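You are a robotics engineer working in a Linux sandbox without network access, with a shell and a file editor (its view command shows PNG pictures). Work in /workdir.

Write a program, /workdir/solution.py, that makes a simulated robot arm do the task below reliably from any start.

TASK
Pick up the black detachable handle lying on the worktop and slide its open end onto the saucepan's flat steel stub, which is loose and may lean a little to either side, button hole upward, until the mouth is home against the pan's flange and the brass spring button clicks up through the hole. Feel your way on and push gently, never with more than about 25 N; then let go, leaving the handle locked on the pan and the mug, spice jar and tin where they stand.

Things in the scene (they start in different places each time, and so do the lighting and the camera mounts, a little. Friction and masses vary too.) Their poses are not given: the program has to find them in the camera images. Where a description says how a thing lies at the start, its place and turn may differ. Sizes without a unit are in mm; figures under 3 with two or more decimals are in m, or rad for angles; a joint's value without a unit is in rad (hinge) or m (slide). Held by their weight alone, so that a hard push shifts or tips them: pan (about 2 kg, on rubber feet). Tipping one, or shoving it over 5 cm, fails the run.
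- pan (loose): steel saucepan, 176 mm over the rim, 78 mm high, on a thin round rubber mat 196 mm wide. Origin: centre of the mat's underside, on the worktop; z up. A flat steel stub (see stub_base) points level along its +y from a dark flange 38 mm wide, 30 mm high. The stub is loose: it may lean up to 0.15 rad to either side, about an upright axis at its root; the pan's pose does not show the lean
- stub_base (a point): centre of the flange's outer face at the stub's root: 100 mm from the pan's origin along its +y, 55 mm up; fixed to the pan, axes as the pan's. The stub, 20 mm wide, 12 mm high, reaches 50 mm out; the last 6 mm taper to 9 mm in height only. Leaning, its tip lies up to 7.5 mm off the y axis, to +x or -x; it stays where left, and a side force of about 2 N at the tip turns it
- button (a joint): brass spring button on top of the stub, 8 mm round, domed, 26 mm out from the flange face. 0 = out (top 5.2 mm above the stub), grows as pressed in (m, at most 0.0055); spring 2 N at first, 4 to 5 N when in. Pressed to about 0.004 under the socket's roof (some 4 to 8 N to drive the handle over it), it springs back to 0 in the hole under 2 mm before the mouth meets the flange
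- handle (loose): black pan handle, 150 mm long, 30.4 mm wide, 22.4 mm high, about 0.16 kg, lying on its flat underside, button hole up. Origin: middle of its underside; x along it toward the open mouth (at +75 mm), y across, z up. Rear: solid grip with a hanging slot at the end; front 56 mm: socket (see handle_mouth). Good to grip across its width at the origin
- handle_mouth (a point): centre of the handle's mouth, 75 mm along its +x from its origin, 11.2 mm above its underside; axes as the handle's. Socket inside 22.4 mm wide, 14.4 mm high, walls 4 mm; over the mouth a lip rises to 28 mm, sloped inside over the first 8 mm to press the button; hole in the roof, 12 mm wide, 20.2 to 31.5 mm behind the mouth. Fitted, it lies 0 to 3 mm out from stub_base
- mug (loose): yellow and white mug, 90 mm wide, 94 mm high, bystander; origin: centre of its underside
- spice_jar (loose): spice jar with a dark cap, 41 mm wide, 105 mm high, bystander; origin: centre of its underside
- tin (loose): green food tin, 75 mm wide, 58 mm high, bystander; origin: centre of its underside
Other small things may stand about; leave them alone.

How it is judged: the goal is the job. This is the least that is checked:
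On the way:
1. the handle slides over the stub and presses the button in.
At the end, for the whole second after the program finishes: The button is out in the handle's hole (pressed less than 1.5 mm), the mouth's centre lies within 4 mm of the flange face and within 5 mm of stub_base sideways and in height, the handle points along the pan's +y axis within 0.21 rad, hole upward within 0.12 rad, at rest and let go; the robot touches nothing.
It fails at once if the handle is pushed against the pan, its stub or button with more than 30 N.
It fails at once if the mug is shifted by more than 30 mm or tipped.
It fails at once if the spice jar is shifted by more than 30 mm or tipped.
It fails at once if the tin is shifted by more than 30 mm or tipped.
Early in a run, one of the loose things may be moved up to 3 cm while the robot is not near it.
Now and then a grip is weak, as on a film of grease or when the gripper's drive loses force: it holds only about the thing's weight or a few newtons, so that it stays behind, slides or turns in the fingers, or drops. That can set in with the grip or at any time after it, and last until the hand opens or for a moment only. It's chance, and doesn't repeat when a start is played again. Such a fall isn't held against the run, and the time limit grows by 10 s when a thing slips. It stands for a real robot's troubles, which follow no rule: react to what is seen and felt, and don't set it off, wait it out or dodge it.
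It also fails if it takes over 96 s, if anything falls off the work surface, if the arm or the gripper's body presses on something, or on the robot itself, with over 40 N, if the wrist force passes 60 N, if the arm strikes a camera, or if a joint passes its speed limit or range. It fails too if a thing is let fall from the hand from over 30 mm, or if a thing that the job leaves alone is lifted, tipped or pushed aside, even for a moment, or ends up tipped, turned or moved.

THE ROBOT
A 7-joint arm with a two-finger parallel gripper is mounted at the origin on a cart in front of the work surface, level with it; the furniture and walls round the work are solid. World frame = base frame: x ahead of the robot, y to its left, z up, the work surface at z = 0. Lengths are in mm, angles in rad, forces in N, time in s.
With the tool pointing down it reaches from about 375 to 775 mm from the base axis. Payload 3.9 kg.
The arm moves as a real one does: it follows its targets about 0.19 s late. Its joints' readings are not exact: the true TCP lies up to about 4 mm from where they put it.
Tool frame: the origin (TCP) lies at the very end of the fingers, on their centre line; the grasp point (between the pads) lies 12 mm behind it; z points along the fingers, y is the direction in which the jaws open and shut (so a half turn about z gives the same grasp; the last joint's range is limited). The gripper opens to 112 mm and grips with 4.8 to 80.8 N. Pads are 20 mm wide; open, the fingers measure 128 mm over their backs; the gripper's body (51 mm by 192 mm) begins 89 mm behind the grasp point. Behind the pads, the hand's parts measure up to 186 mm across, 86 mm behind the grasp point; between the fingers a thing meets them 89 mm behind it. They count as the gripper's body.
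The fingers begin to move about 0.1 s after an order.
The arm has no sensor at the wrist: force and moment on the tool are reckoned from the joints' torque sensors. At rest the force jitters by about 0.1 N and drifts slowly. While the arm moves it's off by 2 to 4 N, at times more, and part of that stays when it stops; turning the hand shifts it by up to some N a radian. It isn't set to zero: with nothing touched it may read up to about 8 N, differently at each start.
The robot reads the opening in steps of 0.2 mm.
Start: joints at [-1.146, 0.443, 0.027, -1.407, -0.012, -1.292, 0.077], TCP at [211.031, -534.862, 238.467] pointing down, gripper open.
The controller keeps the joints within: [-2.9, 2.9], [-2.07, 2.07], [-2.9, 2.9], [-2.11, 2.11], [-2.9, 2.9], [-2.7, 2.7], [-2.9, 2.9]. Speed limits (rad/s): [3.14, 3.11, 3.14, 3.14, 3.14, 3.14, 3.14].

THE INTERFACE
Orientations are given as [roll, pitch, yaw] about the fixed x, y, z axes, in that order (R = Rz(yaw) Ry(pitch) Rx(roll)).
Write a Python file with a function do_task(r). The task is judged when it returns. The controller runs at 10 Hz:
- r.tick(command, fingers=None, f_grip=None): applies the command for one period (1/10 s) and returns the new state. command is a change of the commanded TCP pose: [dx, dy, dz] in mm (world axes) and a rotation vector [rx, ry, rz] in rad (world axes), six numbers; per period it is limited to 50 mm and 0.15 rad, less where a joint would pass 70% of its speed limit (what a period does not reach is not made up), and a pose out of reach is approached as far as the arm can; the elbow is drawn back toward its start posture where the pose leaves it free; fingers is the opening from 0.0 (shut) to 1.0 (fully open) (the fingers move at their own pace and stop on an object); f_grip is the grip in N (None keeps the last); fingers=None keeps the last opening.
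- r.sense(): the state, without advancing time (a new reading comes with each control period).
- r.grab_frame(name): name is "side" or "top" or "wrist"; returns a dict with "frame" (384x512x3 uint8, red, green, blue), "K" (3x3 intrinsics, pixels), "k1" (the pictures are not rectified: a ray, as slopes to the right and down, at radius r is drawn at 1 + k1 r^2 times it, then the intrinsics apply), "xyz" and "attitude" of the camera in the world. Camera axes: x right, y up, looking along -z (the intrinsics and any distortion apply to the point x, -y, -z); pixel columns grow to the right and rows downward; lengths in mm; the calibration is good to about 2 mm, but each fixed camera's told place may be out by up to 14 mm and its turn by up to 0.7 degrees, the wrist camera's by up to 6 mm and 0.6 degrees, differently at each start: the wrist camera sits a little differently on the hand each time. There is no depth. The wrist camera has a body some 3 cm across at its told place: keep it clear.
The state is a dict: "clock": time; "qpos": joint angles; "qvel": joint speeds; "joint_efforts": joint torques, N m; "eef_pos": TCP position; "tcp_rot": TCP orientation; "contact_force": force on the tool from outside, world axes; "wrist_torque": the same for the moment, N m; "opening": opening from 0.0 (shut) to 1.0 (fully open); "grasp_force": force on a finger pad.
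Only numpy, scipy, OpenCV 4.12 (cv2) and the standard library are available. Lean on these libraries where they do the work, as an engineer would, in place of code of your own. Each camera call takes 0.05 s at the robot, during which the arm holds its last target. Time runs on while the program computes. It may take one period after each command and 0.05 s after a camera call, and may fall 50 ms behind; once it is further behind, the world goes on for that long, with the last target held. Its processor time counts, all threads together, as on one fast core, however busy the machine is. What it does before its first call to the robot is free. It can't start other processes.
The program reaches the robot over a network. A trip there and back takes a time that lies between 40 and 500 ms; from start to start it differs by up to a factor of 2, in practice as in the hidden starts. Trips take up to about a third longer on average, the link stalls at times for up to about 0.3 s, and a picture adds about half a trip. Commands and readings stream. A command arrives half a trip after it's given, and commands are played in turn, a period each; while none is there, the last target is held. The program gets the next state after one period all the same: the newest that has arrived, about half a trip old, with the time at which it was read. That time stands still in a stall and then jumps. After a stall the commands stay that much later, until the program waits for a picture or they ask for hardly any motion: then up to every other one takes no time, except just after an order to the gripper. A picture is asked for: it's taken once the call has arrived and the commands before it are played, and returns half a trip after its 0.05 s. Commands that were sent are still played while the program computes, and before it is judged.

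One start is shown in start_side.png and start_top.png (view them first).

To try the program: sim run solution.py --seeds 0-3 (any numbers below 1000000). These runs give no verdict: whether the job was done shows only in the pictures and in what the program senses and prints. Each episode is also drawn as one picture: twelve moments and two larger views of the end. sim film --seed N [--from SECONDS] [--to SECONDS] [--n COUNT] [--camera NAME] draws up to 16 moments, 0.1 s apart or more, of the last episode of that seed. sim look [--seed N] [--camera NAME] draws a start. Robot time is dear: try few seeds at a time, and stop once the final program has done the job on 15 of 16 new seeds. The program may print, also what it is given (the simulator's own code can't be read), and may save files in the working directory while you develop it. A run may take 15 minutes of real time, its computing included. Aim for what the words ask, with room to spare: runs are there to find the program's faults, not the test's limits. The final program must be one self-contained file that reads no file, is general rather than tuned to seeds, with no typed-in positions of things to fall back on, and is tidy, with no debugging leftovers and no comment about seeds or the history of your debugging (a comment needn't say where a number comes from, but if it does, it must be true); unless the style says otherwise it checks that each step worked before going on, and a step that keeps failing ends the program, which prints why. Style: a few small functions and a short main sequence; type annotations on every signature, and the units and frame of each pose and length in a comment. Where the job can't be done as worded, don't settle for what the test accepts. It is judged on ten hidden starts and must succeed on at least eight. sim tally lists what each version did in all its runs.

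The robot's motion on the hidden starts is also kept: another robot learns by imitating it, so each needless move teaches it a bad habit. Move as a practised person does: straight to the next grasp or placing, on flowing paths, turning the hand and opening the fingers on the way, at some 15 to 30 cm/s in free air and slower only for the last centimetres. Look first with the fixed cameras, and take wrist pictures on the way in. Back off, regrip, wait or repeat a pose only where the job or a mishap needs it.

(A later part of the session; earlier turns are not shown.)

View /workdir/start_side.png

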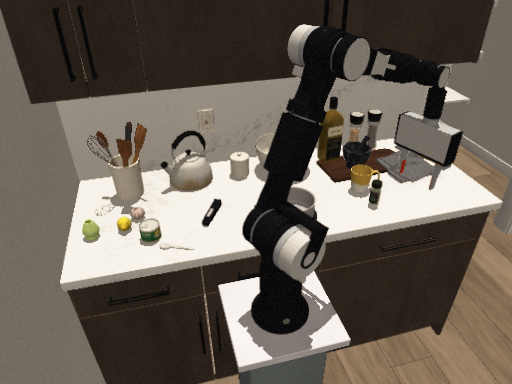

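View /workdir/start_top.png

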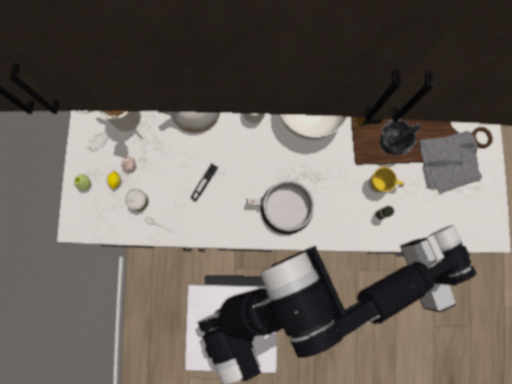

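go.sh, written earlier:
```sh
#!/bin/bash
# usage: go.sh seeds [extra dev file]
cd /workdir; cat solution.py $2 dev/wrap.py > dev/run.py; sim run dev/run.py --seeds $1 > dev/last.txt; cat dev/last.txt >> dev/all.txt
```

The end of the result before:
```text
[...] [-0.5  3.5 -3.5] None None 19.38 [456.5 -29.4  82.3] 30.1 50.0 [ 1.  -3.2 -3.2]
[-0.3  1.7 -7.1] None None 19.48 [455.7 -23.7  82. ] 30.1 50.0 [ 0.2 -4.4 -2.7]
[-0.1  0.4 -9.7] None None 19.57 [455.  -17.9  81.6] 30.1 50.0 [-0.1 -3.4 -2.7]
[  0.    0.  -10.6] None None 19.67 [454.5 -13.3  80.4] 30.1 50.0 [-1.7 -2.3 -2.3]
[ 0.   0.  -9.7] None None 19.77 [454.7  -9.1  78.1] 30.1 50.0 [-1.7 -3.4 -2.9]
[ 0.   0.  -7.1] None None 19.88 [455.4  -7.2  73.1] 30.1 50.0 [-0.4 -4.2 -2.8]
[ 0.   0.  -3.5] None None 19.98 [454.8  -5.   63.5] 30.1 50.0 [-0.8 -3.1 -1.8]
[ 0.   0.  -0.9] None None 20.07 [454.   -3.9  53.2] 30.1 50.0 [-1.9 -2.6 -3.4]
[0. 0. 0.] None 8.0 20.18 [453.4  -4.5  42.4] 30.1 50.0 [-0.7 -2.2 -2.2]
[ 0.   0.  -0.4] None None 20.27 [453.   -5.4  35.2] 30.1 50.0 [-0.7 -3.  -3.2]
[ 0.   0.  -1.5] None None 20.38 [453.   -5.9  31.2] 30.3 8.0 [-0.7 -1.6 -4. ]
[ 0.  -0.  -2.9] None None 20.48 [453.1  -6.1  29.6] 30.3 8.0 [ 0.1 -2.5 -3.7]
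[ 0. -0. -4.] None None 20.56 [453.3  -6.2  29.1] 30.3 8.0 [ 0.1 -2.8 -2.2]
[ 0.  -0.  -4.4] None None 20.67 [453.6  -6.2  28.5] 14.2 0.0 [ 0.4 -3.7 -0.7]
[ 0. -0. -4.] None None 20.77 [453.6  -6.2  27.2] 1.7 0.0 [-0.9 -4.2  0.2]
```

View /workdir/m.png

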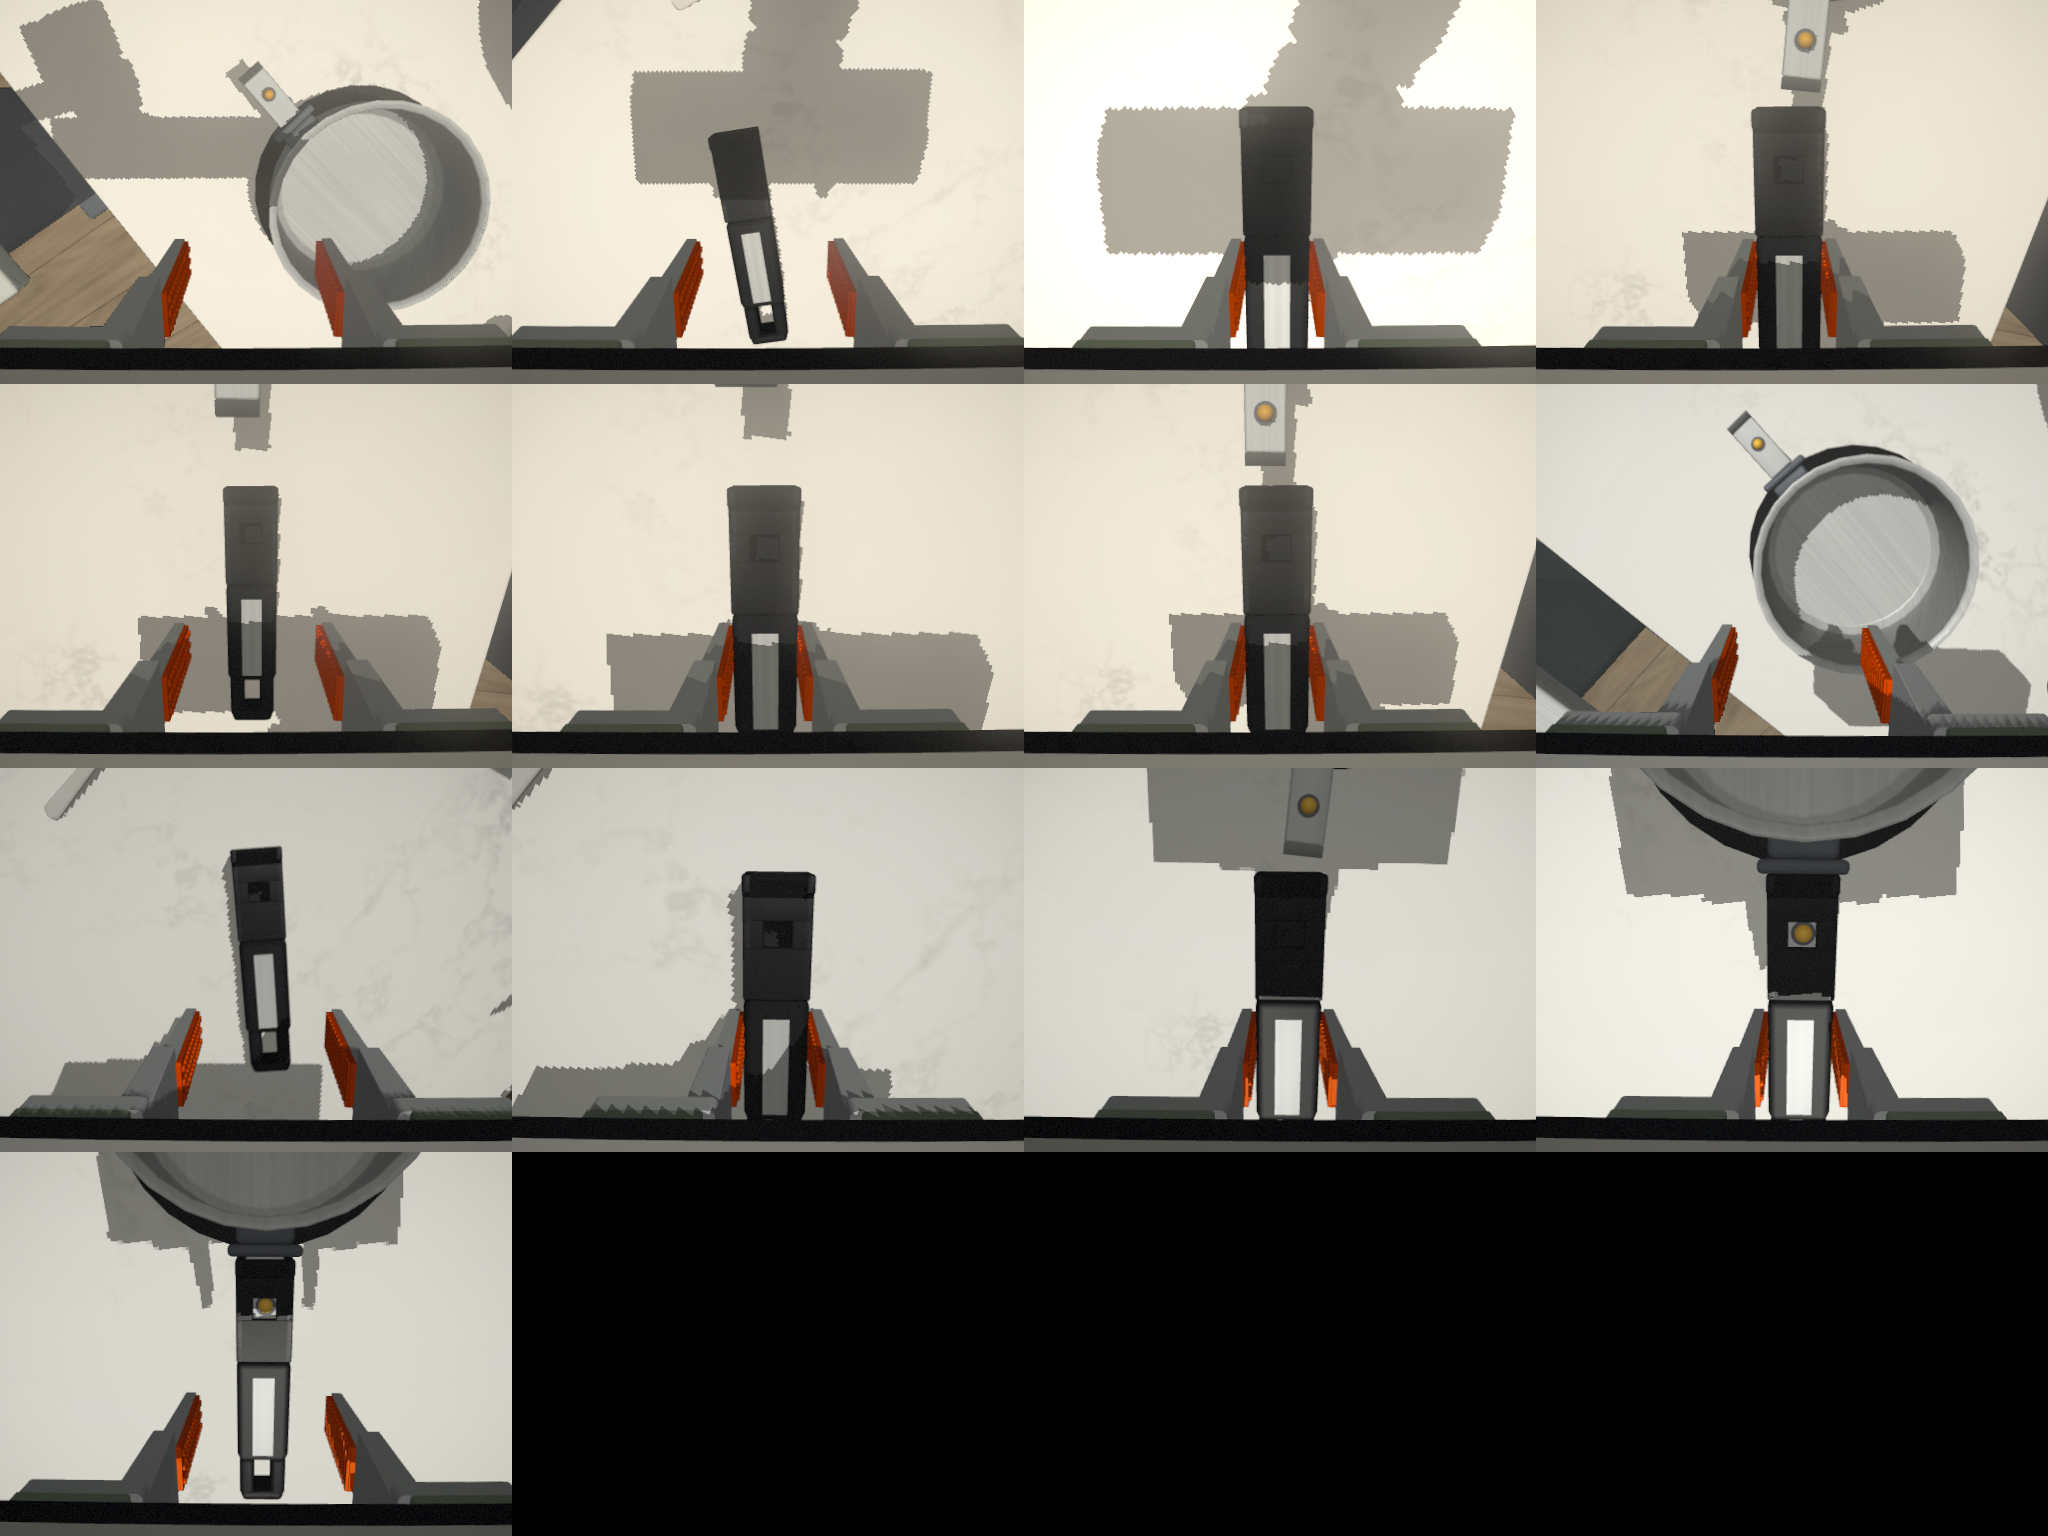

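```bash
cd /workdir; cat > dev/t6.py <<'E'
import sys,glob,time;sys.path.insert(0,'.')
import solution as S
from solution import *
import pickle
np.set_printoptions(precision=2,suppress=True,linewidth=200)
S.PAD_CENTRE[:]=[0,57.3,35]
def load(n):
    log,p=pickle.load(open(f'data/r_{n}.pkl','rb'))
    class R:
        def sense(s): return p[1][2]
        def grab_frame(s,n): return p[1][1]
    return Arm(R()),p
def corr(arm,pic):
    hand = Rotation.from_euler("xyz", pic["attitude"]) * arm.mount_turn.inv()
    return {**pic, "xyz": pic["xyz"] + hand.apply(arm.mount - arm.told_mount)}
E_=SOCKET_EDGES+INLAY_EDGES+REAR_EDGES
ids=np.concatenate([[i]*len(straight_outline([e]).points) for i,e in enumerate(E_)])
def report(pic,pose):
    fo,ac,seen=find_edges(pic,WHOLE_HANDLE,pose,2.5)
    px=project(pic,place(pose,WHOLE_HANDLE.points)); sc=np.linalg.norm(project(pic,place(pose,WHOLE_HANDLE.points+WHOLE_HANDLE.normals))-px,axis=1)
    e=((fo-px)*ac).sum(1)/sc; seen&=px[:,1]<345
    print('     ',pose,np.array([np.median(e[(ids==i)&seen]) if ((ids==i)&seen).sum()>4 else np.nan for i in range(len(E_))]))
SOCK=straight_outline(SOCKET_EDGES+INLAY_EDGES[:2])
for n,hov,inh in ((18414300,[3],[4,5,6]),(18746697,[3,6],[4,5,7,8]),(18739221,[3],[4,5]),(18736728,[3],[4,5])):
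    arm,p=load(n)
    for i in hov:
        pic=corr(arm,p[i][1]); h=find_handle(pic,p[i][2]['eef_pos']); h,_=fit_outline(pic,SOCK,h,[5,5,3,.1,0],(3,2)); report(pic,h)
    for i in inh:
        pic=arm.in_hand(p[i][1]); h,_=fit_outline(pic,SOCK,-GRASP,[5,5,3,.1,0],(8,3,2)); report(pic,h)
E
python3 dev/t6.py
```

```text
  mount [ 81.25   3.69 189.98] [ 3.47  0.99 -0.51] [-3.94 56.48 35.  ] [ -3.57 -58.5   35.  ] [1547, 1922]
  handle [511.99 320.85  -1.06   1.72   0.  ] 0.89 0.78 1.0
      [512.09 320.55  -1.02   1.72   0.  ] [ 0.    0.07  0.    0.14  0.2  -0.74  1.33 -0.07  0.28  0.47  0.87  1.56]
      [ 3.37 -0.08 -6.26 -0.01  0.  ] [0.04 0.04 0.   0.28 0.28 0.73  nan 0.05 0.15  nan  nan  nan]
      [ 3.37 -0.16 -6.34 -0.01  0.  ] [0.04 0.04 0.   0.19 0.28 0.73  nan 0.05 0.05  nan  nan  nan]
      [ 3.36 -0.16 -6.26 -0.01  0.  ] [0.04 0.04 0.   0.19 0.28 0.68  nan 0.05 0.05  nan  nan  nan]
  mount [ 81.24   3.7  189.95] [ 2.53 -4.72 -0.35] [-2.66 62.15 35.  ] [ -2.79 -52.7   35.  ] [1650, 1693]
  handle [478.3  143.27   6.72   2.54   0.  ] 0.85 0.74 0.86
      [478.3  142.79   4.43   2.53   0.  ] [ 0.12  0.06  0.03  0.46  0.26  0.54  1.2   0.79 -0.07  0.84  0.21  1.5 ]
  handle [452.6   -5.67   1.87   4.86   0.  ] 0.85 0.79 0.83
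      [452.53  -5.68   3.8    4.86   0.  ] [ 0.45  0.11  0.    0.43  0.36 -0.74   nan -0.25 -0.12  0.29  0.19  0.3 ]
      [-0.38  0.01 -7.21  0.    0.  ] [0.04 0.04 0.   0.29 0.23 0.89  nan 0.05 0.1   nan  nan  nan]
      [-0.16 -0.35 -2.36 -0.    0.  ] [ 0.43  0.04  0.04  0.61  0.23 -0.68   nan -0.53 -0.09   nan   nan   nan]
      [ 1.59 -0.17 -7.59  0.    0.  ] [ 0.13  0.04  0.    0.28  0.23  0.44   nan -0.1   0.14   nan   nan   nan]
      [ 1.9  -0.61 -0.18 -0.    0.  ] [ 0.24  0.04  0.02  0.81  0.14   nan   nan -0.88 -0.14   nan   nan   nan]
  mount [ 81.24   3.71 189.96] [4.52 0.36 1.88] [-2.94 56.3  35.  ] [ -4.04 -56.93  35.  ] [1520, 1815]
  handle [502.73 188.55  -1.31   2.12   0.  ] 0.89 0.91 1.0
      [502.83 188.35  -1.32   2.12   0.  ] [ 0.06  0.06  0.    0.19  0.19 -0.53  0.87  0.07  0.07  0.49  0.55  1.58]
      [ 2.59 -0.03 -6.56 -0.01  0.  ] [0.05 0.04 0.02 0.19 0.25 0.94  nan 0.15 0.1   nan  nan  nan]
      [ 2.55 -0.11 -6.47 -0.01  0.  ] [0.04 0.04 0.   0.18 0.33 0.89  nan 0.15 0.05  nan  nan  nan]
  mount [ 81.25   3.72 189.97] [-0.11 -0.65 -1.6 ] [-0.7  58.51 35.  ] [ -0.78 -57.28  35.  ] [1577, 1885]
  handle [452.77 239.79  -1.38   2.13   0.  ] 0.83 0.82 1.0
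      [452.97 239.54  -1.55   2.13   0.  ] [ 0.06  0.06  0.    0.31  0.19 -0.78  1.24  0.06  0.19  0.47  0.68  1.49]
      [ 2.97 -0.08 -6.87 -0.01  0.  ] [0.04 0.04 0.   0.24 0.27 0.14 0.34 0.05 0.1   nan  nan  nan]
      [ 2.98 -0.17 -6.37 -0.01  0.  ] [0.08 0.09 0.   0.27 0.29 0.   0.67 0.   0.14  nan  nan  nan]
```

```bash
cd /workdir; python3 - <<'E'
s=open('solution.py').read()
def rep(a,b,n=1):
    global s
    assert s.count(a)>=1,a
    s=s.replace(a,b)
a=s.index("# The handle (mm, handle frame)"); b=s.index("# The robot (mm).")
s=s[:a]+'''# The handle (mm, handle frame). An edge is (x0, y0, x1, y1, top z, bottom z), brighter on its right seen from above.
MOUTH = np.array([75.0, 0.0, 11.2])
SOCKET_EDGES = [(22, -15.2, 66, -15.2, 22.4, 0), (66, 15.2, 22, 15.2, 22.4, 0)]
MOUTH_EDGES = [(75, -13, 75, 13, 28, 0)]
HOLE_EDGES = [(54, -6, 44.5, -6, 22.4, 22.4), (44.5, 6, 54, 6, 22.4, 22.4), (43.5, -5, 43.5, 5, 22.4, 22.4)]
INLAY_EDGES = [(7, -6.15, -38, -6.15, 22.6, 22.6), (-38, 6.15, 7, 6.15, 22.6, 22.6),
               (9.2, 5, 9.2, -5, 22.6, 22.6), (-41.3, -5, -41.3, 5, 22.6, 22.6)]
REAR_EDGES = [(-36, -15.2, 13, -15.2, 18, 4), (13, 15.2, -36, 15.2, 18, 4),
              (-66, -14, -48, -14, 17, 4), (-48, 14, -66, 14, 17, 4), (-76, 9, -76, -9, 17, 4)]

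'''+s[b:]
rep("[0.0, 56.0, 35.0]","[0.0, 57.3, 35.0]")
rep('''    normals: Array  # unit vectors toward the brighter side
''','''    normals: Array  # unit vectors toward the brighter side
    walls: Array  # mm: height of the wall below each point
''')
a=s.index("def straight_outline"); b=s.index("MAT = round_outline")
s=s[:a]+'''def straight_outline(edges: list[tuple[float, ...]]) -> Outline:
    points, normals, walls = [], [], []
    for x0, y0, x1, y1, top, bottom in edges:
        length = np.hypot(x1 - x0, y1 - y0)
        count = max(10, int(length / 2.5))
        points += list(np.linspace([x0, y0, top], [x1, y1, top], count))
        normals += [np.array([y1 - y0, x0 - x1, 0]) / length] * count
        walls += [top - bottom] * count
    return Outline(np.array(points), np.array(normals), np.array(walls))


def round_outline(radius: float, angles: Array) -> Outline:
    normals = np.array([heading(angle) for angle in angles])
    return Outline(radius * normals, normals, np.zeros(len(angles)))


LYING_HANDLE = straight_outline(SOCKET_EDGES + MOUTH_EDGES + INLAY_EDGES + REAR_EDGES)
HELD_HANDLE = straight_outline(SOCKET_EDGES + MOUTH_EDGES + INLAY_EDGES)
FITTED_HANDLE = straight_outline(SOCKET_EDGES + HOLE_EDGES + INLAY_EDGES)
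INLAY = straight_outline(INLAY_EDGES)
'''+s[b:]
rep("WHOLE_HANDLE","LYING_HANDLE")
rep("for v in outline)","for v in outline[:2])")
a=s.index("def find_edges"); b=s.index("def glimpse_button")
s=s[:a]+'''def silhouette(pic: Picture, outline: Outline, pose: Array) -> Outline:
    """The outline as the camera sees it: where a wall faces the camera, the edge lies at the wall's foot."""
    eye = turn(pose).inv().apply(pic["xyz"] - pose[:3])
    facing = ((eye - outline.points) * outline.normals).sum(1) > 0
    return outline._replace(points=outline.points - np.outer(facing * outline.walls, [0, 0, 1]))


def find_edges(pic: Picture, outline: Outline, pose: Array, reach: float) -> tuple[Array, Array, Array]:
    """Seek each outline point's edge within `reach` pixels: its pixel, its direction across, whether it was seen."""
    pixels = project(pic, place(pose, outline.points))
    across = project(pic, place(pose, outline.points + outline.normals)) - pixels
    across /= np.linalg.norm(across, axis=1, keepdims=True)
    offsets = np.arange(-reach, reach + 0.05, 0.1)
    probes = pixels[:, None] + offsets[:, None] * across[:, None]
    grey = pic["frame"].sum(2, dtype=np.float32) / 3
    profile = map_coordinates(grey, [probes[..., 1], probes[..., 0]], order=1, mode="nearest")
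    rise = gaussian_filter1d(profile, 5.0, axis=1, order=1, mode="nearest") / 0.1
    # Relative contrast tells the thing's edge from a shadow's; the plain slope then places it without bias.
    contrast = rise / (gaussian_filter1d(profile, 5.0, axis=1, mode="nearest") + 12)
    nearby = np.abs(offsets - offsets[contrast.argmax(1), None]) < 0.9
    seen = (contrast.max(1) > 0.06) & ((pixels > 2) & (pixels < [grey.shape[1] - 3, HAND_ROW])).all(1)
    return pixels + offsets[(rise * nearby).argmax(1), None] * across, across, seen


def fit_outline(pic: Picture, outline: Outline, guess: Array, spread: list[float],
                reaches: tuple[float, ...]) -> tuple[Array, float]:
    """Refine a pose, each part of which is known to about `spread`; also give the share of the outline that fits."""
    def misfit(change: Array) -> Array:
        pixels = project(pic, place(guess + change * spread, visible.points))
        return np.r_[((pixels - found) * across).sum(1)[seen], 0.3 * change]

    best = np.zeros(5)
    for reach in reaches:
        visible = silhouette(pic, outline, guess + best * spread)
        found, across, seen = find_edges(pic, visible, guess + best * spread, reach)
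        best = least_squares(misfit, best, loss="soft_l1", f_scale=reach / 10, max_nfev=12).x
    return guess + best * spread, float((np.abs(misfit(best)[:-5]) < 0.9).sum() / len(seen))


'''+s[b:]
rep("GRASP = np","HAND_ROW = 343  # pixels: below this row the gripper's body fills the wrist picture\nGRASP = np")
rep("centre, [5, 5, 0, 0, 0])","centre, [5, 5, 0, 0, 0], (5.0, 2.5))")
rep("score > 0.35 and share > 0.5","score > 0.35 and share > 0.3")
rep('''def measure_hold(arm: Arm, pic: Picture, guess: Array) -> Array | None:
    """The handle's pose in the hand frame, if it is near `guess`."""
    held, share = fit_outline(arm.in_hand(pic), HANDLE_FACE, guess, [5, 3, 3, 0.05, 0.03], (8.0, 4.0, 2.0))''',
'''def measure_hold(arm: Arm, pic: Picture, guess: Array, reaches: tuple[float, ...]) -> Array | None:
    """The handle's pose in the hand frame, if it is seen within the first of `reaches` (pixels) of `guess`."""
    held, share = fit_outline(arm.in_hand(pic), HELD_HANDLE, guess, [5, 3, 3, 0.05, 0.03], reaches)''')
rep("measure_hold(arm, pic, -GRASP)","measure_hold(arm, pic, -GRASP, (10.0, 4.0, 2.0))")
rep("measure_hold(arm, pic, seen)","measure_hold(arm, pic, seen, (3.0, 2.0))")
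rep('''search_outline(pic, HANDLE_FACE, home[:3], (120, 120), 1.5, yaws)
    pose, share = fit_outline(pic, HANDLE_FACE, pose, [5, 5, 3, 0.1, 0.1], (8.0, 4.0, 2.0))''','''search_outline(pic, FITTED_HANDLE, home[:3], (100, 100), 1.5, yaws)
    pose, share = fit_outline(pic, FITTED_HANDLE, pose, [5, 5, 3, 0.1, 0.1], (6.0, 3.5, 2.0))''')
open('solution.py','w').write(s)
E
cat > dev/t6.py <<'E'
import sys,glob,time;sys.path.insert(0,'.')
import solution as S
from solution import *
import pickle
np.set_printoptions(precision=3,suppress=True,linewidth=200)
def load(n):
    log,p=pickle.load(open(f'data/r_{n}.pkl','rb'))
    class R:
        def sense(s): return p[1][2]
        def grab_frame(s,n): return p[1][1]
    return Arm(R()),p
def corr(arm,pic):
    hand = Rotation.from_euler("xyz", pic["attitude"]) * arm.mount_turn.inv()
    return {**pic, "xyz": pic["xyz"] + hand.apply(arm.mount - arm.told_mount)}
E_=SOCKET_EDGES+MOUTH_EDGES+INLAY_EDGES+REAR_EDGES+HOLE_EDGES
ALL=straight_outline(E_)
ids=np.concatenate([[i]*len(straight_outline([e]).points) for i,e in enumerate(E_)])
def report(pic,pose):
    o=silhouette(pic,ALL,pose)
    fo,ac,seen=find_edges(pic,o,pose,2.5)
    px=project(pic,place(pose,o.points)); sc=np.linalg.norm(project(pic,place(pose,o.points+o.normals))-px,axis=1)
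    e=((fo-px)*ac).sum(1)/sc
    print('         ',np.array([np.median(e[(ids==i)&seen]) if ((ids==i)&seen).sum()>4 else np.nan for i in range(len(E_))]).round(2))
if __name__=='__main__':
  for n,hov,inh,look,on in ((18414300,[3],[4,5,6],5,[7,8,9,10]),(18746697,[3,6],[4,5,7,8],5,[]),(18739221,[3],[4,5],5,[6,7]),(18736728,[3],[4,5],5,[6,7])):
    arm,p=load(n)
    h,pan=survey_scene(p[0][1]); b=glimpse_button(p[0][1],pan,h); st=find_stub(corr(arm,p[2][1]),b,bearing(b-pan[:3]))
    st=sight_stub(corr(arm,p[look][1]),st)
    for i in hov:
        pic=corr(arm,p[i][1]); h=find_handle(pic,p[i][2]['eef_pos']);h,_=fit_outline(pic,LYING_HANDLE,h,[5,5,3,.1,0],(3,2)); report(pic,h)
    for i in inh:
        h=measure_hold(arm,p[i][1],-GRASP,(10,4,2)); report(arm.in_hand(p[i][1]),h)
    for i in on:
        pic=corr(arm,p[i][1]);h=handle_on_stub(pic,st); locked(pic,h,2)
E
python3 dev/t6.py
```

```text
  mount [ 81.25    3.688 189.982] [ 3.473  0.991 -0.512] [-3.935 56.484 35.   ] [ -3.571 -58.496  35.   ] [1547, 1922]
  top [511.5   308.      0.      1.745   0.   ] 0.71 [ 491.5 -352.     0.     0.     0. ] 0.76
  button [ 501.66  -218.178   61.   ] 1.43 1.0
  stub [ 500.483 -244.152   55.   ] 1.526 1.442 0.97 100.1
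  button [ 504.853 -219.067   61.   ] 1.55 1.0
  sight [ 3.193 -0.888  0.   ] 0.03200000000000025
  handle [512.002 320.658  -0.43    1.718   0.   ] 0.89 0.96 1.0
          [ 0.    0.   -0.2  -0.2   0.03 -0.3   0.29  0.    0.07  0.07  0.22  0.72  1.35  0.38  0.  ]
  held [ 2.335 -0.078 -6.222 -0.006 -0.005] 0.9 [77.274 -0.518  5.37 ]
          [0.04 0.04 0.   0.   0.   0.    nan 0.05 0.05  nan  nan  nan  nan 0.19 0.31]
  held [ 2.354 -0.156 -5.92  -0.007  0.002] 0.9 [77.376 -0.653  5.123]
          [0.   0.04 0.   0.   0.   0.    nan 0.   0.05  nan  nan  nan  nan  nan 0.26]
  held [ 2.342 -0.162 -5.768 -0.006  0.005] 0.9 [77.392 -0.645  5.079]
          [ 0.    0.    0.    0.    0.    0.     nan -0.05  0.     nan   nan   nan   nan  0.09  0.  ]
  onstub [ 507.725 -146.966   45.267   -1.611    0.001] 0.8 [23.149  0.062  1.411]
  button [ 497.951 -198.462   61.   ] 0.06 0.03
  onstub [ 512.863 -171.357   45.35    -1.701    0.006] 0.92 [-0.815 -0.489  1.091]
  button [ 506.262 -219.629   61.   ] 1.19 0.72
  locked [-0.382 -0.257  5.839]
  onstub [ 512.558 -171.425   41.36    -1.699   -0.047] 0.92 [-0.238 -0.57   1.1  ]
  button [ 506.288 -219.253   61.   ] 1.25 0.69
  locked [ 0.165 -0.126  7.232]
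  onstub [ 513.051 -171.414   41.369   -1.698   -0.052] 1.0 [-0.096 -0.056  1.451]
  button [ 506.81  -219.204   61.   ] 1.18 0.72
  locked [ 0.227 -0.118  7.349]
  mount [ 81.236   3.697 189.948] [ 2.535 -4.722 -0.348] [-2.659 62.154 35.   ] [ -2.788 -52.705  35.   ] [1650, 1693]
  top [475.5   176.      0.      2.443   0.   ] 0.67 [ 487.5 -244.     0.     0.     0. ] 0.77
  button [ 474.602 -136.737   61.   ] 0.91 1.0
  stub [ 478.467 -162.448   55.   ] 1.72 1.765 0.99 100.5
  button [ 477.617 -134.864   61.   ] 0.94 1.0
  sight [3.015 1.873 0.   ] -0.007999999999999785
  handle [480.255 140.693   0.      2.54    0.   ] 0.84 0.93 1.0
          [-0.07 -0.06 -0.2   0.07 -0.07 -0.28  0.23  0.28  0.07  0.22  0.07  0.91   nan   nan   nan]
  handle [452.491  -4.475  -0.13    4.864   0.   ] 0.85 0.91 1.0
          [ 0.29  0.06 -0.18  0.    0.   -0.19  0.28  0.    0.06 -0.03 -0.03  0.85   nan   nan  0.41]
  held [-1.879  0.03  -7.082  0.001  0.   ] 0.88 [73.124  0.069  4.093]
          [0.04 0.   0.   0.   0.05 0.    nan 0.05 0.09  nan  nan  nan  nan  nan  nan]
  held [-1.879 -0.083 -6.67   0.     0.003] 0.84 [73.15  -0.072  4.335]
          [ 0.04  0.04  0.    0.05  0.05 -0.05   nan  0.05  0.05   nan   nan   nan   nan   nan  0.4 ]
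  held [ 0.42  -0.154 -7.298  0.004  0.017] 0.88 [75.599  0.162  2.632]
          [ 0.09  0.09 -0.02  0.05  0.05  0.     nan -0.15  0.1    nan   nan   nan   nan   nan  0.56]
  held [ 0.411 -0.139 -7.581  0.004  0.013] 0.89 [75.548  0.157  2.652]
          [ 0.04  0.04 -0.02  0.    0.02 -0.05   nan -0.1   0.14   nan   nan   nan   nan   nan  0.22]
  mount [ 81.241   3.712 189.959] [4.52  0.362 1.88 ] [-2.941 56.3   35.   ] [ -4.044 -56.926  35.   ] [1520, 1815]
  top [515.5   188.      0.      2.094   0.   ] 0.71 [ 483.5 -248.     0.     0.     0. ] 0.64
  button [495.269 -96.687  61.   ] 1.41 1.0
  stub [ 493.381 -122.618   55.   ] 1.498 1.463 0.99 101.2
  button [495.686 -95.695  61.   ] 1.56 1.0
  sight [0.417 0.991 0.   ] 0.004000000000000226
  handle [502.824 188.357  -0.192   2.116   0.   ] 0.89 0.99 1.0
          [ 0.    0.   -0.06 -0.07  0.   -0.39  0.07  0.    0.   -0.14 -0.03  0.63   nan  0.37  0.31]
  held [ 1.266 -0.017 -6.077 -0.01   0.006] 0.9 [76.333 -0.738  4.646]
          [ 0.    0.04 -0.02  0.    0.05  0.     nan  0.1   0.1    nan   nan   nan  0.48  0.35  0.22]
  held [ 1.239 -0.152 -6.442 -0.009  0.   ] 0.9 [76.24  -0.859  4.73 ]
          [-0.04  0.   -0.02 -0.02  0.    0.     nan  0.05  0.09   nan   nan   nan  0.04  0.07  0.45]
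  onstub [501.944 -47.116  45.081  -1.677   0.013] 0.92 [-0.188  0.227  0.284]
  button [496.317 -95.66   61.   ] 1.2 0.61
  locked [-0.353 -0.466  5.651]
  onstub [501.666 -47.749  41.809  -1.676  -0.058] 0.98 [0.067 0.043 2.318]
  button [496.16  -95.545  61.   ] 1.2 0.61
  locked [ 0.271 -0.442  7.497]
  mount [ 81.249   3.72  189.973] [-0.108 -0.648 -1.599] [-0.698 58.513 35.   ] [ -0.778 -57.281  35.   ] [1577, 1885]
  top [471.5   228.      0.      2.094   0.   ] 0.69 [ 467.5 -216.     0.     0.     0. ] 0.76
  button [463.092 -74.45   61.   ] 1.32 1.0
  stub [ 461.669 -100.411   55.   ] 1.516 1.633 0.93 100.5
  button [466.301 -73.375  61.   ] 1.43 0.86
  sight [3.209 1.075 0.   ] 0.016000000000000236
  handle [452.886 239.614  -0.811   2.13    0.   ] 0.85 0.98 1.0
          [ 0.    0.   -0.21  0.    0.06 -0.37  0.27  0.06  0.07  0.    0.07  0.64  0.18  0.35  0.12]
  held [ 2.465 -0.056 -6.177 -0.006  0.008] 1.0 [77.552 -0.544  4.409]
          [ 0.    0.04  0.    0.    0.05  0.    0.   -0.05  0.     nan   nan   nan   nan  0.04  0.13]
  held [ 2.48  -0.169 -6.252 -0.006  0.005] 1.0 [77.535 -0.655  4.558]
          [ 0.04  0.12 -0.02  0.05  0.05  0.    0.    0.    0.09   nan   nan   nan   nan  0.13  0.39]
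  onstub [460.302 -28.045  44.803  -1.507   0.001] 0.98 [-3.572  0.002  0.937]
  button [463.657 -76.909  61.   ] 1.22 0.44
  locked [-0.036  0.217  5.977]
  onstub [460.489 -28.254  41.763  -1.503  -0.056] 0.98 [-3.033  0.404  2.172]
  button [463.977 -76.179  61.   ] 1.33 0.61
  locked [0.181 0.255 7.467]
```

```bash
cd /workdir; python3 - <<'E'
s=open('solution.py').read()
def rep(a,b):
    global s
    assert s.count(a)==1,(s.count(a),a)
    s=s.replace(a,b)
def block(a,b,new):
    global s
    i=s.index(a); j=s.index(b); s=s[:i]+new+s[j:]
rep("(9.2, 5, 9.2, -5, 22.6, 22.6), (-41.3, -5, -41.3, 5, 22.6, 22.6)","(9.3, 5, 9.3, -5, 22.6, 22.6), (-41.1, -5, -41.1, 5, 22.6, 22.6)")
rep("TURN_RATE = 1.3","TURN_RATE = 1.4")
rep("BUMP_FORCE, HOME_FORCE, JAM_FORCE = 7.0, 10.0, 16.0  # N: at the stub's tip, at the flange, anywhere",
"BUMP_FORCE, JAM_FORCE = 7.0, 16.0  # N: the push stops at these, at the stub's tip and anywhere\nHOME_FORCE = 5.0  # N: rise over the sliding force that marks the flange")
rep('''            if carrying and self.empty:
''','''            if carrying and self.empty:
                for share in (0.6, 0.25):
                    self.step(self.target + share * move, OPEN_WIDE)
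''')
rep("(grasp, SLOW), opening=OPEN_NARROW)","(raised(grasp, GRASP[2] + 7), SLOW),\n              (grasp, SLOW / 3), opening=OPEN_NARROW)")
rep("place(seen, MOUTH)) > 3 or abs(now[4] - seen[4]) > 0.05","place(seen, MOUTH)) > 2 or abs(now[4] - seen[4]) > 0.04")
block("def line_up","def handle_on_stub",'''def line_up(arm: Arm, held: Array, stub: Stub, aim: Array) -> Array:
    """Settle the mouth before the stub's tip at `aim` [side, rise] (mm); returns the offsets that command it there."""
    trim, steady = aim.copy(), 0
    arm.glide((hand_for(on_line(stub, ENTRY_GAP, stub.yaw, *trim), held), 0.7 * SLOW), carrying=True)
    for _ in range(25):
        error = aim - mouth_offset(compose(arm.pose, held), stub, stub.yaw)[1:]
        print('   line', round(arm.state['clock'], 2), error, trim)  # DEV
        steady = steady + 1 if (np.abs(error) < [0.6, 1.5]).all() else 0
        if steady == 2:
            break
        if abs(error[1]) < 1.5:
            trim += 0.12 * error
        arm.step(hand_for(on_line(stub, ENTRY_GAP, stub.yaw, *trim), held))
    return trim


def push(arm: Arm, held: Array, stub: Stub, trim: Array, rest: Array) -> tuple[float, bool]:
    """Feed the handle along the stub until it is resisted; returns the gap (mm) reached and whether it felt home.

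    The command never leads the reading by more than a few mm, which bounds the force however late the
    readings are. `trim` is [side, rise] in mm and `rest` the force read (N, world) with nothing touched.
    """
    def command(gap: float) -> None:
        rise = np.interp(gap, [36.0, 46.0], [0.0, -ENTRY_DIP])
        arm.step(hand_for(on_line(stub, gap, swing(stub, gap), trim[0], trim[1] + ENTRY_DIP + rise), held))

    gap = mouth_offset(compose(arm.target, held), stub, stub.yaw)[0]
    sliding = np.inf
    for _ in range(250):
        if arm.empty:
            raise Slip("the handle left the fingers")
        reached = mouth_offset(compose(arm.pose, held), stub, swing(stub, gap))[0]
        force = turn(arm.target).inv().apply(arm.state["contact_force"] - rest)  # N, hand frame
        print('   push', round(arm.state['clock'], 2), round(gap, 1), mouth_offset(compose(arm.pose, held), stub, swing(stub, reached)), force, trim)  # DEV
        sliding = min(sliding, -force[0]) if reached < 5 else np.inf
        at_tip = reached > STUB_LENGTH - 4
        home = reached < 1 and -force[0] > sliding + HOME_FORCE
        if home or reached < -4 or np.linalg.norm(force) > JAM_FORCE or (at_tip and -force[0] > BUMP_FORCE):
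            break
        lead = 4.0 if at_tip else np.interp(reached, [1.0, 6.0], [3.5, 6.0])
        gap = min(gap, max(gap - CREEP * PERIOD, reached - lead))
        trim = trim + 0.03 * (force[1:] - np.clip(force[1:], -4, 4))
        command(gap)
    command(reached)
    return reached, home


def enter(arm: Arm, held: Array, seen: Array, stub: Stub) -> tuple[Stub, bool]:
    """Get the mouth over the stub's tip and push on; returns the stub and whether the handle felt home."""
    for offset in ([0.0, 0.0], [0.0, -1.5], [1.2, 0.0], [-1.2, 0.0]):
        trim = line_up(arm, held, stub, np.array(offset) - [0, ENTRY_DIP + 0.5])
        reached, home = push(arm, held, stub, trim, arm.state["contact_force"])
        if reached < STUB_LENGTH - 4:
            return stub, home
        print("The mouth met the stub's tip: backing off to look.")
        arm.glide((hand_for(on_line(stub, ENTRY_GAP, stub.yaw, *trim), held), SLOW), carrying=True)
        pic = arm.look()
        check_hold(arm, pic, seen)
        button = find_button(pic, stub.root + BUTTON_OUT * heading(stub.yaw), 20.0)
        if button is not None:
            yaw = stub_direction(pic, button, stub.yaw, 0.15)
            stub = Stub(np.r_[(button - BUTTON_OUT * heading(yaw))[:2], STUB_Z], yaw, stub.axis)
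    raise Failure("the mouth does not go over the stub's tip")


''')
rep("\nPERIOD = 0.1","ENTRY_DIP = 0.7  # the mouth meets the tip a little low, where its sloped lip guides it\n\nPERIOD = 0.1")
block("def regrip_on_stub","def let_go",'''def regrip_and_push(arm: Arm, stub: Stub) -> bool:
    """Let the handle rest on the stub, grip it anew, level it and push on; returns whether it felt home."""
    arm.hold(5, OPEN_NARROW)
    handle = handle_on_stub(arm.look(), stub)
    if handle is None:
        raise Slip("the handle came off the stub")
    arm.glide((compose(handle, GRASP), SLOW / 2))
    arm.hold(2)
    rest = arm.state["contact_force"]
    held, _ = close_on(arm, handle)
    gap = mouth_offset(compose(arm.pose, held), stub, handle[3] + np.pi)[0]
    # Hanging on the stub, the mouth sat above the stub's middle by the socket's play.
    arm.glide((hand_for(on_line(stub, gap, swing(stub, gap), rise=-1.5), held), CREEP), carrying=True)
    return push(arm, held, stub, np.array([0.0, -1.5 - ENTRY_DIP]), rest)[1]


def slide_home(arm: Arm, held: Array, seen: Array, stub: Stub) -> Stub:
    """Slide the handle onto the stub until the button shows in its hole."""
    stub, felt_home = enter(arm, held, seen, stub)
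    for _ in range(TRIES - 1):
        pic = arm.look()
        handle = handle_on_stub(pic, stub)
        if handle is None and not felt_home:
            raise Slip("the handle is not on the stub")
        if handle is None or locked(pic, handle, 1.5):
            break
        print("The handle is not home yet: taking a new grip.")
        felt_home = regrip_and_push(arm, stub)
    return stub


def lay_down(arm: Arm, stub: Stub) -> None:
    """Draw the held handle back from the stub and lay it on the worktop."""
    room = (arm.target[:3] - stub.root) @ heading(stub.yaw) - MOUTH[0] - STUB_LENGTH
    clear = arm.target + np.r_[max(0.0, 35 - room) * heading(stub.yaw), 0, 0]
    # Stop above a lying handle's height: had it dropped, the shut fingers would come down on it.
    arm.glide((clear, SLOW / 2), (raised(clear, 33.0), SLOW), carrying=True)
    arm.hold(4)
    if not arm.empty:
        arm.glide((raised(clear, 17.0), SLOW), carrying=True)
        arm.hold(2)
        arm.hold(1, grip=SOFT_GRIP)
        arm.glide((raised(clear, GRASP[2] + 1), SLOW / 2), carrying=True)
        arm.hold(1)


def recover(arm: Arm, stub: Stub) -> Array:
    """After a slip, get the handle onto the worktop and out of the hand; returns a guess of its pose (world)."""
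    if not arm.empty and arm.state["opening"] * FULL_OPENING < OPEN_NARROW - 5 and arm.target[2] > GRASP[2] + 5:
        with suppress(Slip):
            lay_down(arm, stub)
    guess = arm.pose
    if arm.target[2] < HOVER_Z - 10:
        arm.hold(3, OPEN_WIDE)
    return guess


''')
rep("stub = fit_on(","stub = slide_home(")
rep("from typing import","from contextlib import suppress\nfrom typing import")
open('solution.py','w').write(s)
E
sed -i 's/^cd \/workdir; cat solution.py/cd \/workdir; cat solution.py/' dev/go.sh
cat > dev/sum.py <<'E'
import re,sys,numpy as np
buf=[]
def flush():
    global buf
    if buf:
        a=np.array(buf); ent=a[np.argmin(abs(a[:,2]-50))]
        print(f'       PUSH t={a[0,0]:.1f}-{a[-1,0]:.1f} gap {a[0,2]:.1f}->{a[-1,2]:.1f} entry side/rise {ent[3]:.2f} {ent[4]:.2f} Fmin {a[:,5:8].min(0).round(1)} Fmax {a[:,5:8].max(0).round(1)} trim {a[-1,8:].round(1)}')
    buf=[]
nl=0
for l in open('dev/last.txt'):
    if l.strip().startswith('push'): buf.append([float(x) for x in re.findall(r'-?\d+\.?\d*(?:e-?\d+)?',l)]); 
    elif l.strip().startswith('line'): nl+=1; flush()
    else:
        if nl: print('       LINE ticks',nl); nl=0
        flush()
        if 'printed' not in l and 'drawn' not in l: print(l.rstrip())
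E
dev/go.sh 1,4-6 ; python3 dev/sum.py
```

```text
seed 1: ran (21.8 s, 0.11 s of it while the program computed)
  peaks (forces smoothed over 0.04 s; joint_speed as a share of its limit): {'wrist_N': 9.29, 'joint_speed': 0.35}
      mount [ 81.258   3.726 189.993] [ 2.504 -4.721 -0.338] [-2.582 62.148 35.   ] [ -2.793 -52.702  35.   ] [1644, 1691]
      top [475.5   176.      0.      2.443   0.   ] 0.67 [ 487.5 -244.     0.     0.     0. ] 0.77
      button [ 474.541 -136.767   61.   ] 0.91 0.97
      stub [ 478.509 -162.462   55.   ] 1.724 1.764 0.94 100.4
      handle [480.307 140.683   0.284   2.54    0.   ] 0.83 0.98 1.0
      held [-0.858  0.049 -6.863  0.     0.008] 0.9 [74.229  0.049  3.744]
      held [-0.846 -0.062 -6.438 -0.001  0.013] 0.88 [74.289 -0.109  3.814]
      button [ 477.588 -134.813   61.   ] 0.94 1.0
      sight [3.047 1.953 0.   ] -0.0039999999999997815
       LINE ticks 11
       PUSH t=13.3-18.7 gap 53.6->-0.0 entry side/rise 0.21 -0.32 Fmin [-3.4 -1.9 -2.4] Fmax [3.  2.9 3.2] trim [ 0.2 -1.1]
      onstub [466.833 -87.372  44.122  -1.377   0.011] 0.88 [-0.512 -0.38  -0.475]
      button [ 476.025 -135.306   61.   ] 1.07 0.75
      locked [-0.37 -0.2   5.72]
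      onstub [467.872 -87.489  41.208  -1.385  -0.057] 0.97 [0.045 0.024 1.635]
      button [ 475.98  -135.385   61.   ] 1.04 0.53
      locked [ 0.704 -0.869  7.444]
    The handle is locked on the pan.
    saved /workdir/data/r_18976639.pkl
seed 4: ran (23.53 s, 0.17 s of it while the program computed)
  peaks (forces smoothed over 0.04 s; joint_speed as a share of its limit): {'wrist_N': 21.26, 'joint_speed': 0.28}
      mount [ 81.25    3.719 189.944] [-0.091 -1.451  3.412] [-0.269 57.565 35.   ] [  3.948 -54.565  35.   ] [957, 1653]
      top [463.5   316.      0.      4.363   0.   ] 0.68 [ 447.5 -212.     0.     0.     0. ] 0.73
      button [477.278 -90.125  61.   ] 1.39 0.83
      stub [ 476.071 -116.097   55.   ] 1.524 1.464 0.94 100.4
      handle [458.329 328.517   0.993   4.337   0.   ] 0.73 0.71 0.57
      held [ -3.269  -1.008 -11.578   0.002  -0.07 ] 0.62 [70.758 -0.883  4.866]
      held [ -2.329  -1.008 -10.555   0.001  -0.064] 0.7 [71.802 -0.899  5.414]
      button [477.787 -90.348  61.   ] 0.99 0.64
      sight [ 0.509 -0.223  0.   ] -0.015999999999999792
       LINE ticks 5
       PUSH t=10.7-15.8 gap 53.6->-4.9 entry side/rise -1.15 -1.22 Fmin [-4.5 -3.9 -1.9] Fmax [1.7 2.5 3.1] trim [ 0.  -1.4]
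      onstub [484.56  -40.92   42.302  -1.682   0.012] 0.82 [ 0.689 -0.405 -2.414]
      button [477.624 -90.998  61.   ] 1.47 0.58
      locked [ 1.335 -1.358  5.699]
    The handle is not home yet: taking a new grip.
      onstub [484.819 -41.459  39.917  -1.703  -0.022] 0.82 [ 0.555 -1.664 -2.256]
      held [ -0.658  -1.002 -11.765   0.001  -0.022] 0.78 [74.074 -0.93   1.105]
    The grip is weak: taking a new one.
      held [ -1.128  -1.054 -11.898   0.01   -0.041] 0.8 [73.351 -0.298  2.343]
       PUSH t=20.6-20.7 gap 1.1->1.1 entry side/rise -1.25 -1.64 Fmin [-3.7 -2.6 10.7] Fmax [-1.6 -2.1 18.5] trim [ 0. -2.]
      onstub [483.659 -41.862  38.571  -1.681  -0.052] 0.89 [ 0.467 -1.139 -1.353]
      button [478.027 -90.704  61.   ] 1.36 0.69
      locked [ 1.192 -0.236  7.297]
      onstub [483.699 -41.899  39.019  -1.681  -0.053] 1.0 [ 0.454 -1.109 -0.81 ]
      button [478.116 -90.534  61.   ] 1.39 0.75
      locked [ 1.01  -0.2    7.339]
    The handle is locked on the pan.
    saved /workdir/data/r_18987186.pkl
seed 5: stopped at 11.42 s: the arm or the gripper's body pressed on something with over 40 N (arm wrist1 on upper_l1_c12) (11.42 s, 0.11 s of it while the program computed)
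  peaks (forces smoothed over 0.04 s; joint_speed as a share of its limit): {'wrist_N': 3.68, 'joint_speed': 0.32}
      mount [ 81.234   3.705 189.967] [-4.034  0.812  3.55 ] [ 6.218 55.306 35.   ] [  5.309 -56.727  35.   ] [1414, 1737]
      top [563.5   252.      0.      1.396   0.   ] 0.65 [ 503.5 -252.     0.     0.     0. ] 0.76
      button [ 515.841 -122.418   61.   ] 1.66 1.0
      stub [ 510.843 -147.933   55.   ] 1.377 1.535 0.93 100.6
      handle [584.253 241.305   0.079   1.329   0.   ] 0.88 1.0 1.0
      held [ 1.074 -0.142 -9.323 -0.001 -0.051] 0.9 [75.406 -0.189  5.688]
      held [ 1.206 -0.248 -9.31   0.001 -0.056] 0.88 [75.457 -0.189  6.093]
      button [ 516.87  -121.594   61.   ] 0.22 0.5
    The pan is not where it was: looking again.
    saved /workdir/data/r_18971205.pkl
seed 6: ran (22.18 s, 0.11 s of it while the program computed)
  peaks (forces smoothed over 0.04 s; joint_speed as a share of its limit): {'wrist_N': 9.26, 'joint_speed': 0.47}
      mount [ 81.239   3.732 189.968] [ 0.502  1.001 -3.456] [-2.516 57.498 35.   ] [ -2.216 -59.716  35.   ] [1648, 2023]
      top [483.5  208.     0.     3.84   0.  ] 0.65 [ 487.5 -160.     0.     0.     0. ] 0.7
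      button [488.483 -26.881  61.   ] 1.5 1.0
      stub [492.673 -52.541  55.   ] 1.733 1.568 0.79 100.6
      handle [469.017 209.299   0.036   3.819   0.   ] 0.88 0.98 1.0
      held [-0.121 -0.222 -7.339 -0.001  0.005] 0.9 [74.932 -0.321  3.496]
    The grip is weak: taking a new one.
      held [-0.959 -0.231 -6.915  0.003  0.003] 0.89 [74.068 -0.027  4.096]
      held [-0.952 -0.247 -6.667  0.003  0.006] 0.88 [74.108 -0.025  4.115]
      button [488.428 -26.769  61.   ] 1.53 1.0
      sight [-0.055  0.112  0.   ] -0.027999999999999803
       LINE ticks 6
       PUSH t=12.7-19.0 gap 53.7->-0.0 entry side/rise -0.30 -0.81 Fmin [-8.5 -4.2 -3.1] Fmax [1.3 1.3 2.1] trim [-0.  -1.3]
      onstub [493.416  20.424  44.772  -1.576   0.019] 0.9 [-2.347  0.451 -0.487]
      button [492.148 -28.621  61.   ] 1.37 0.67
      locked [-0.264 -1.035  5.491]
      onstub [493.468  20.085  41.489  -1.576  -0.053] 1.0 [-1.782  0.506  1.657]
      button [492.236 -28.05   61.   ] 1.55 0.78
      locked [ 0.197 -1.004  7.381]
    The handle is locked on the pan.
    saved /workdir/data/r_18981172.pkl
4 run
```

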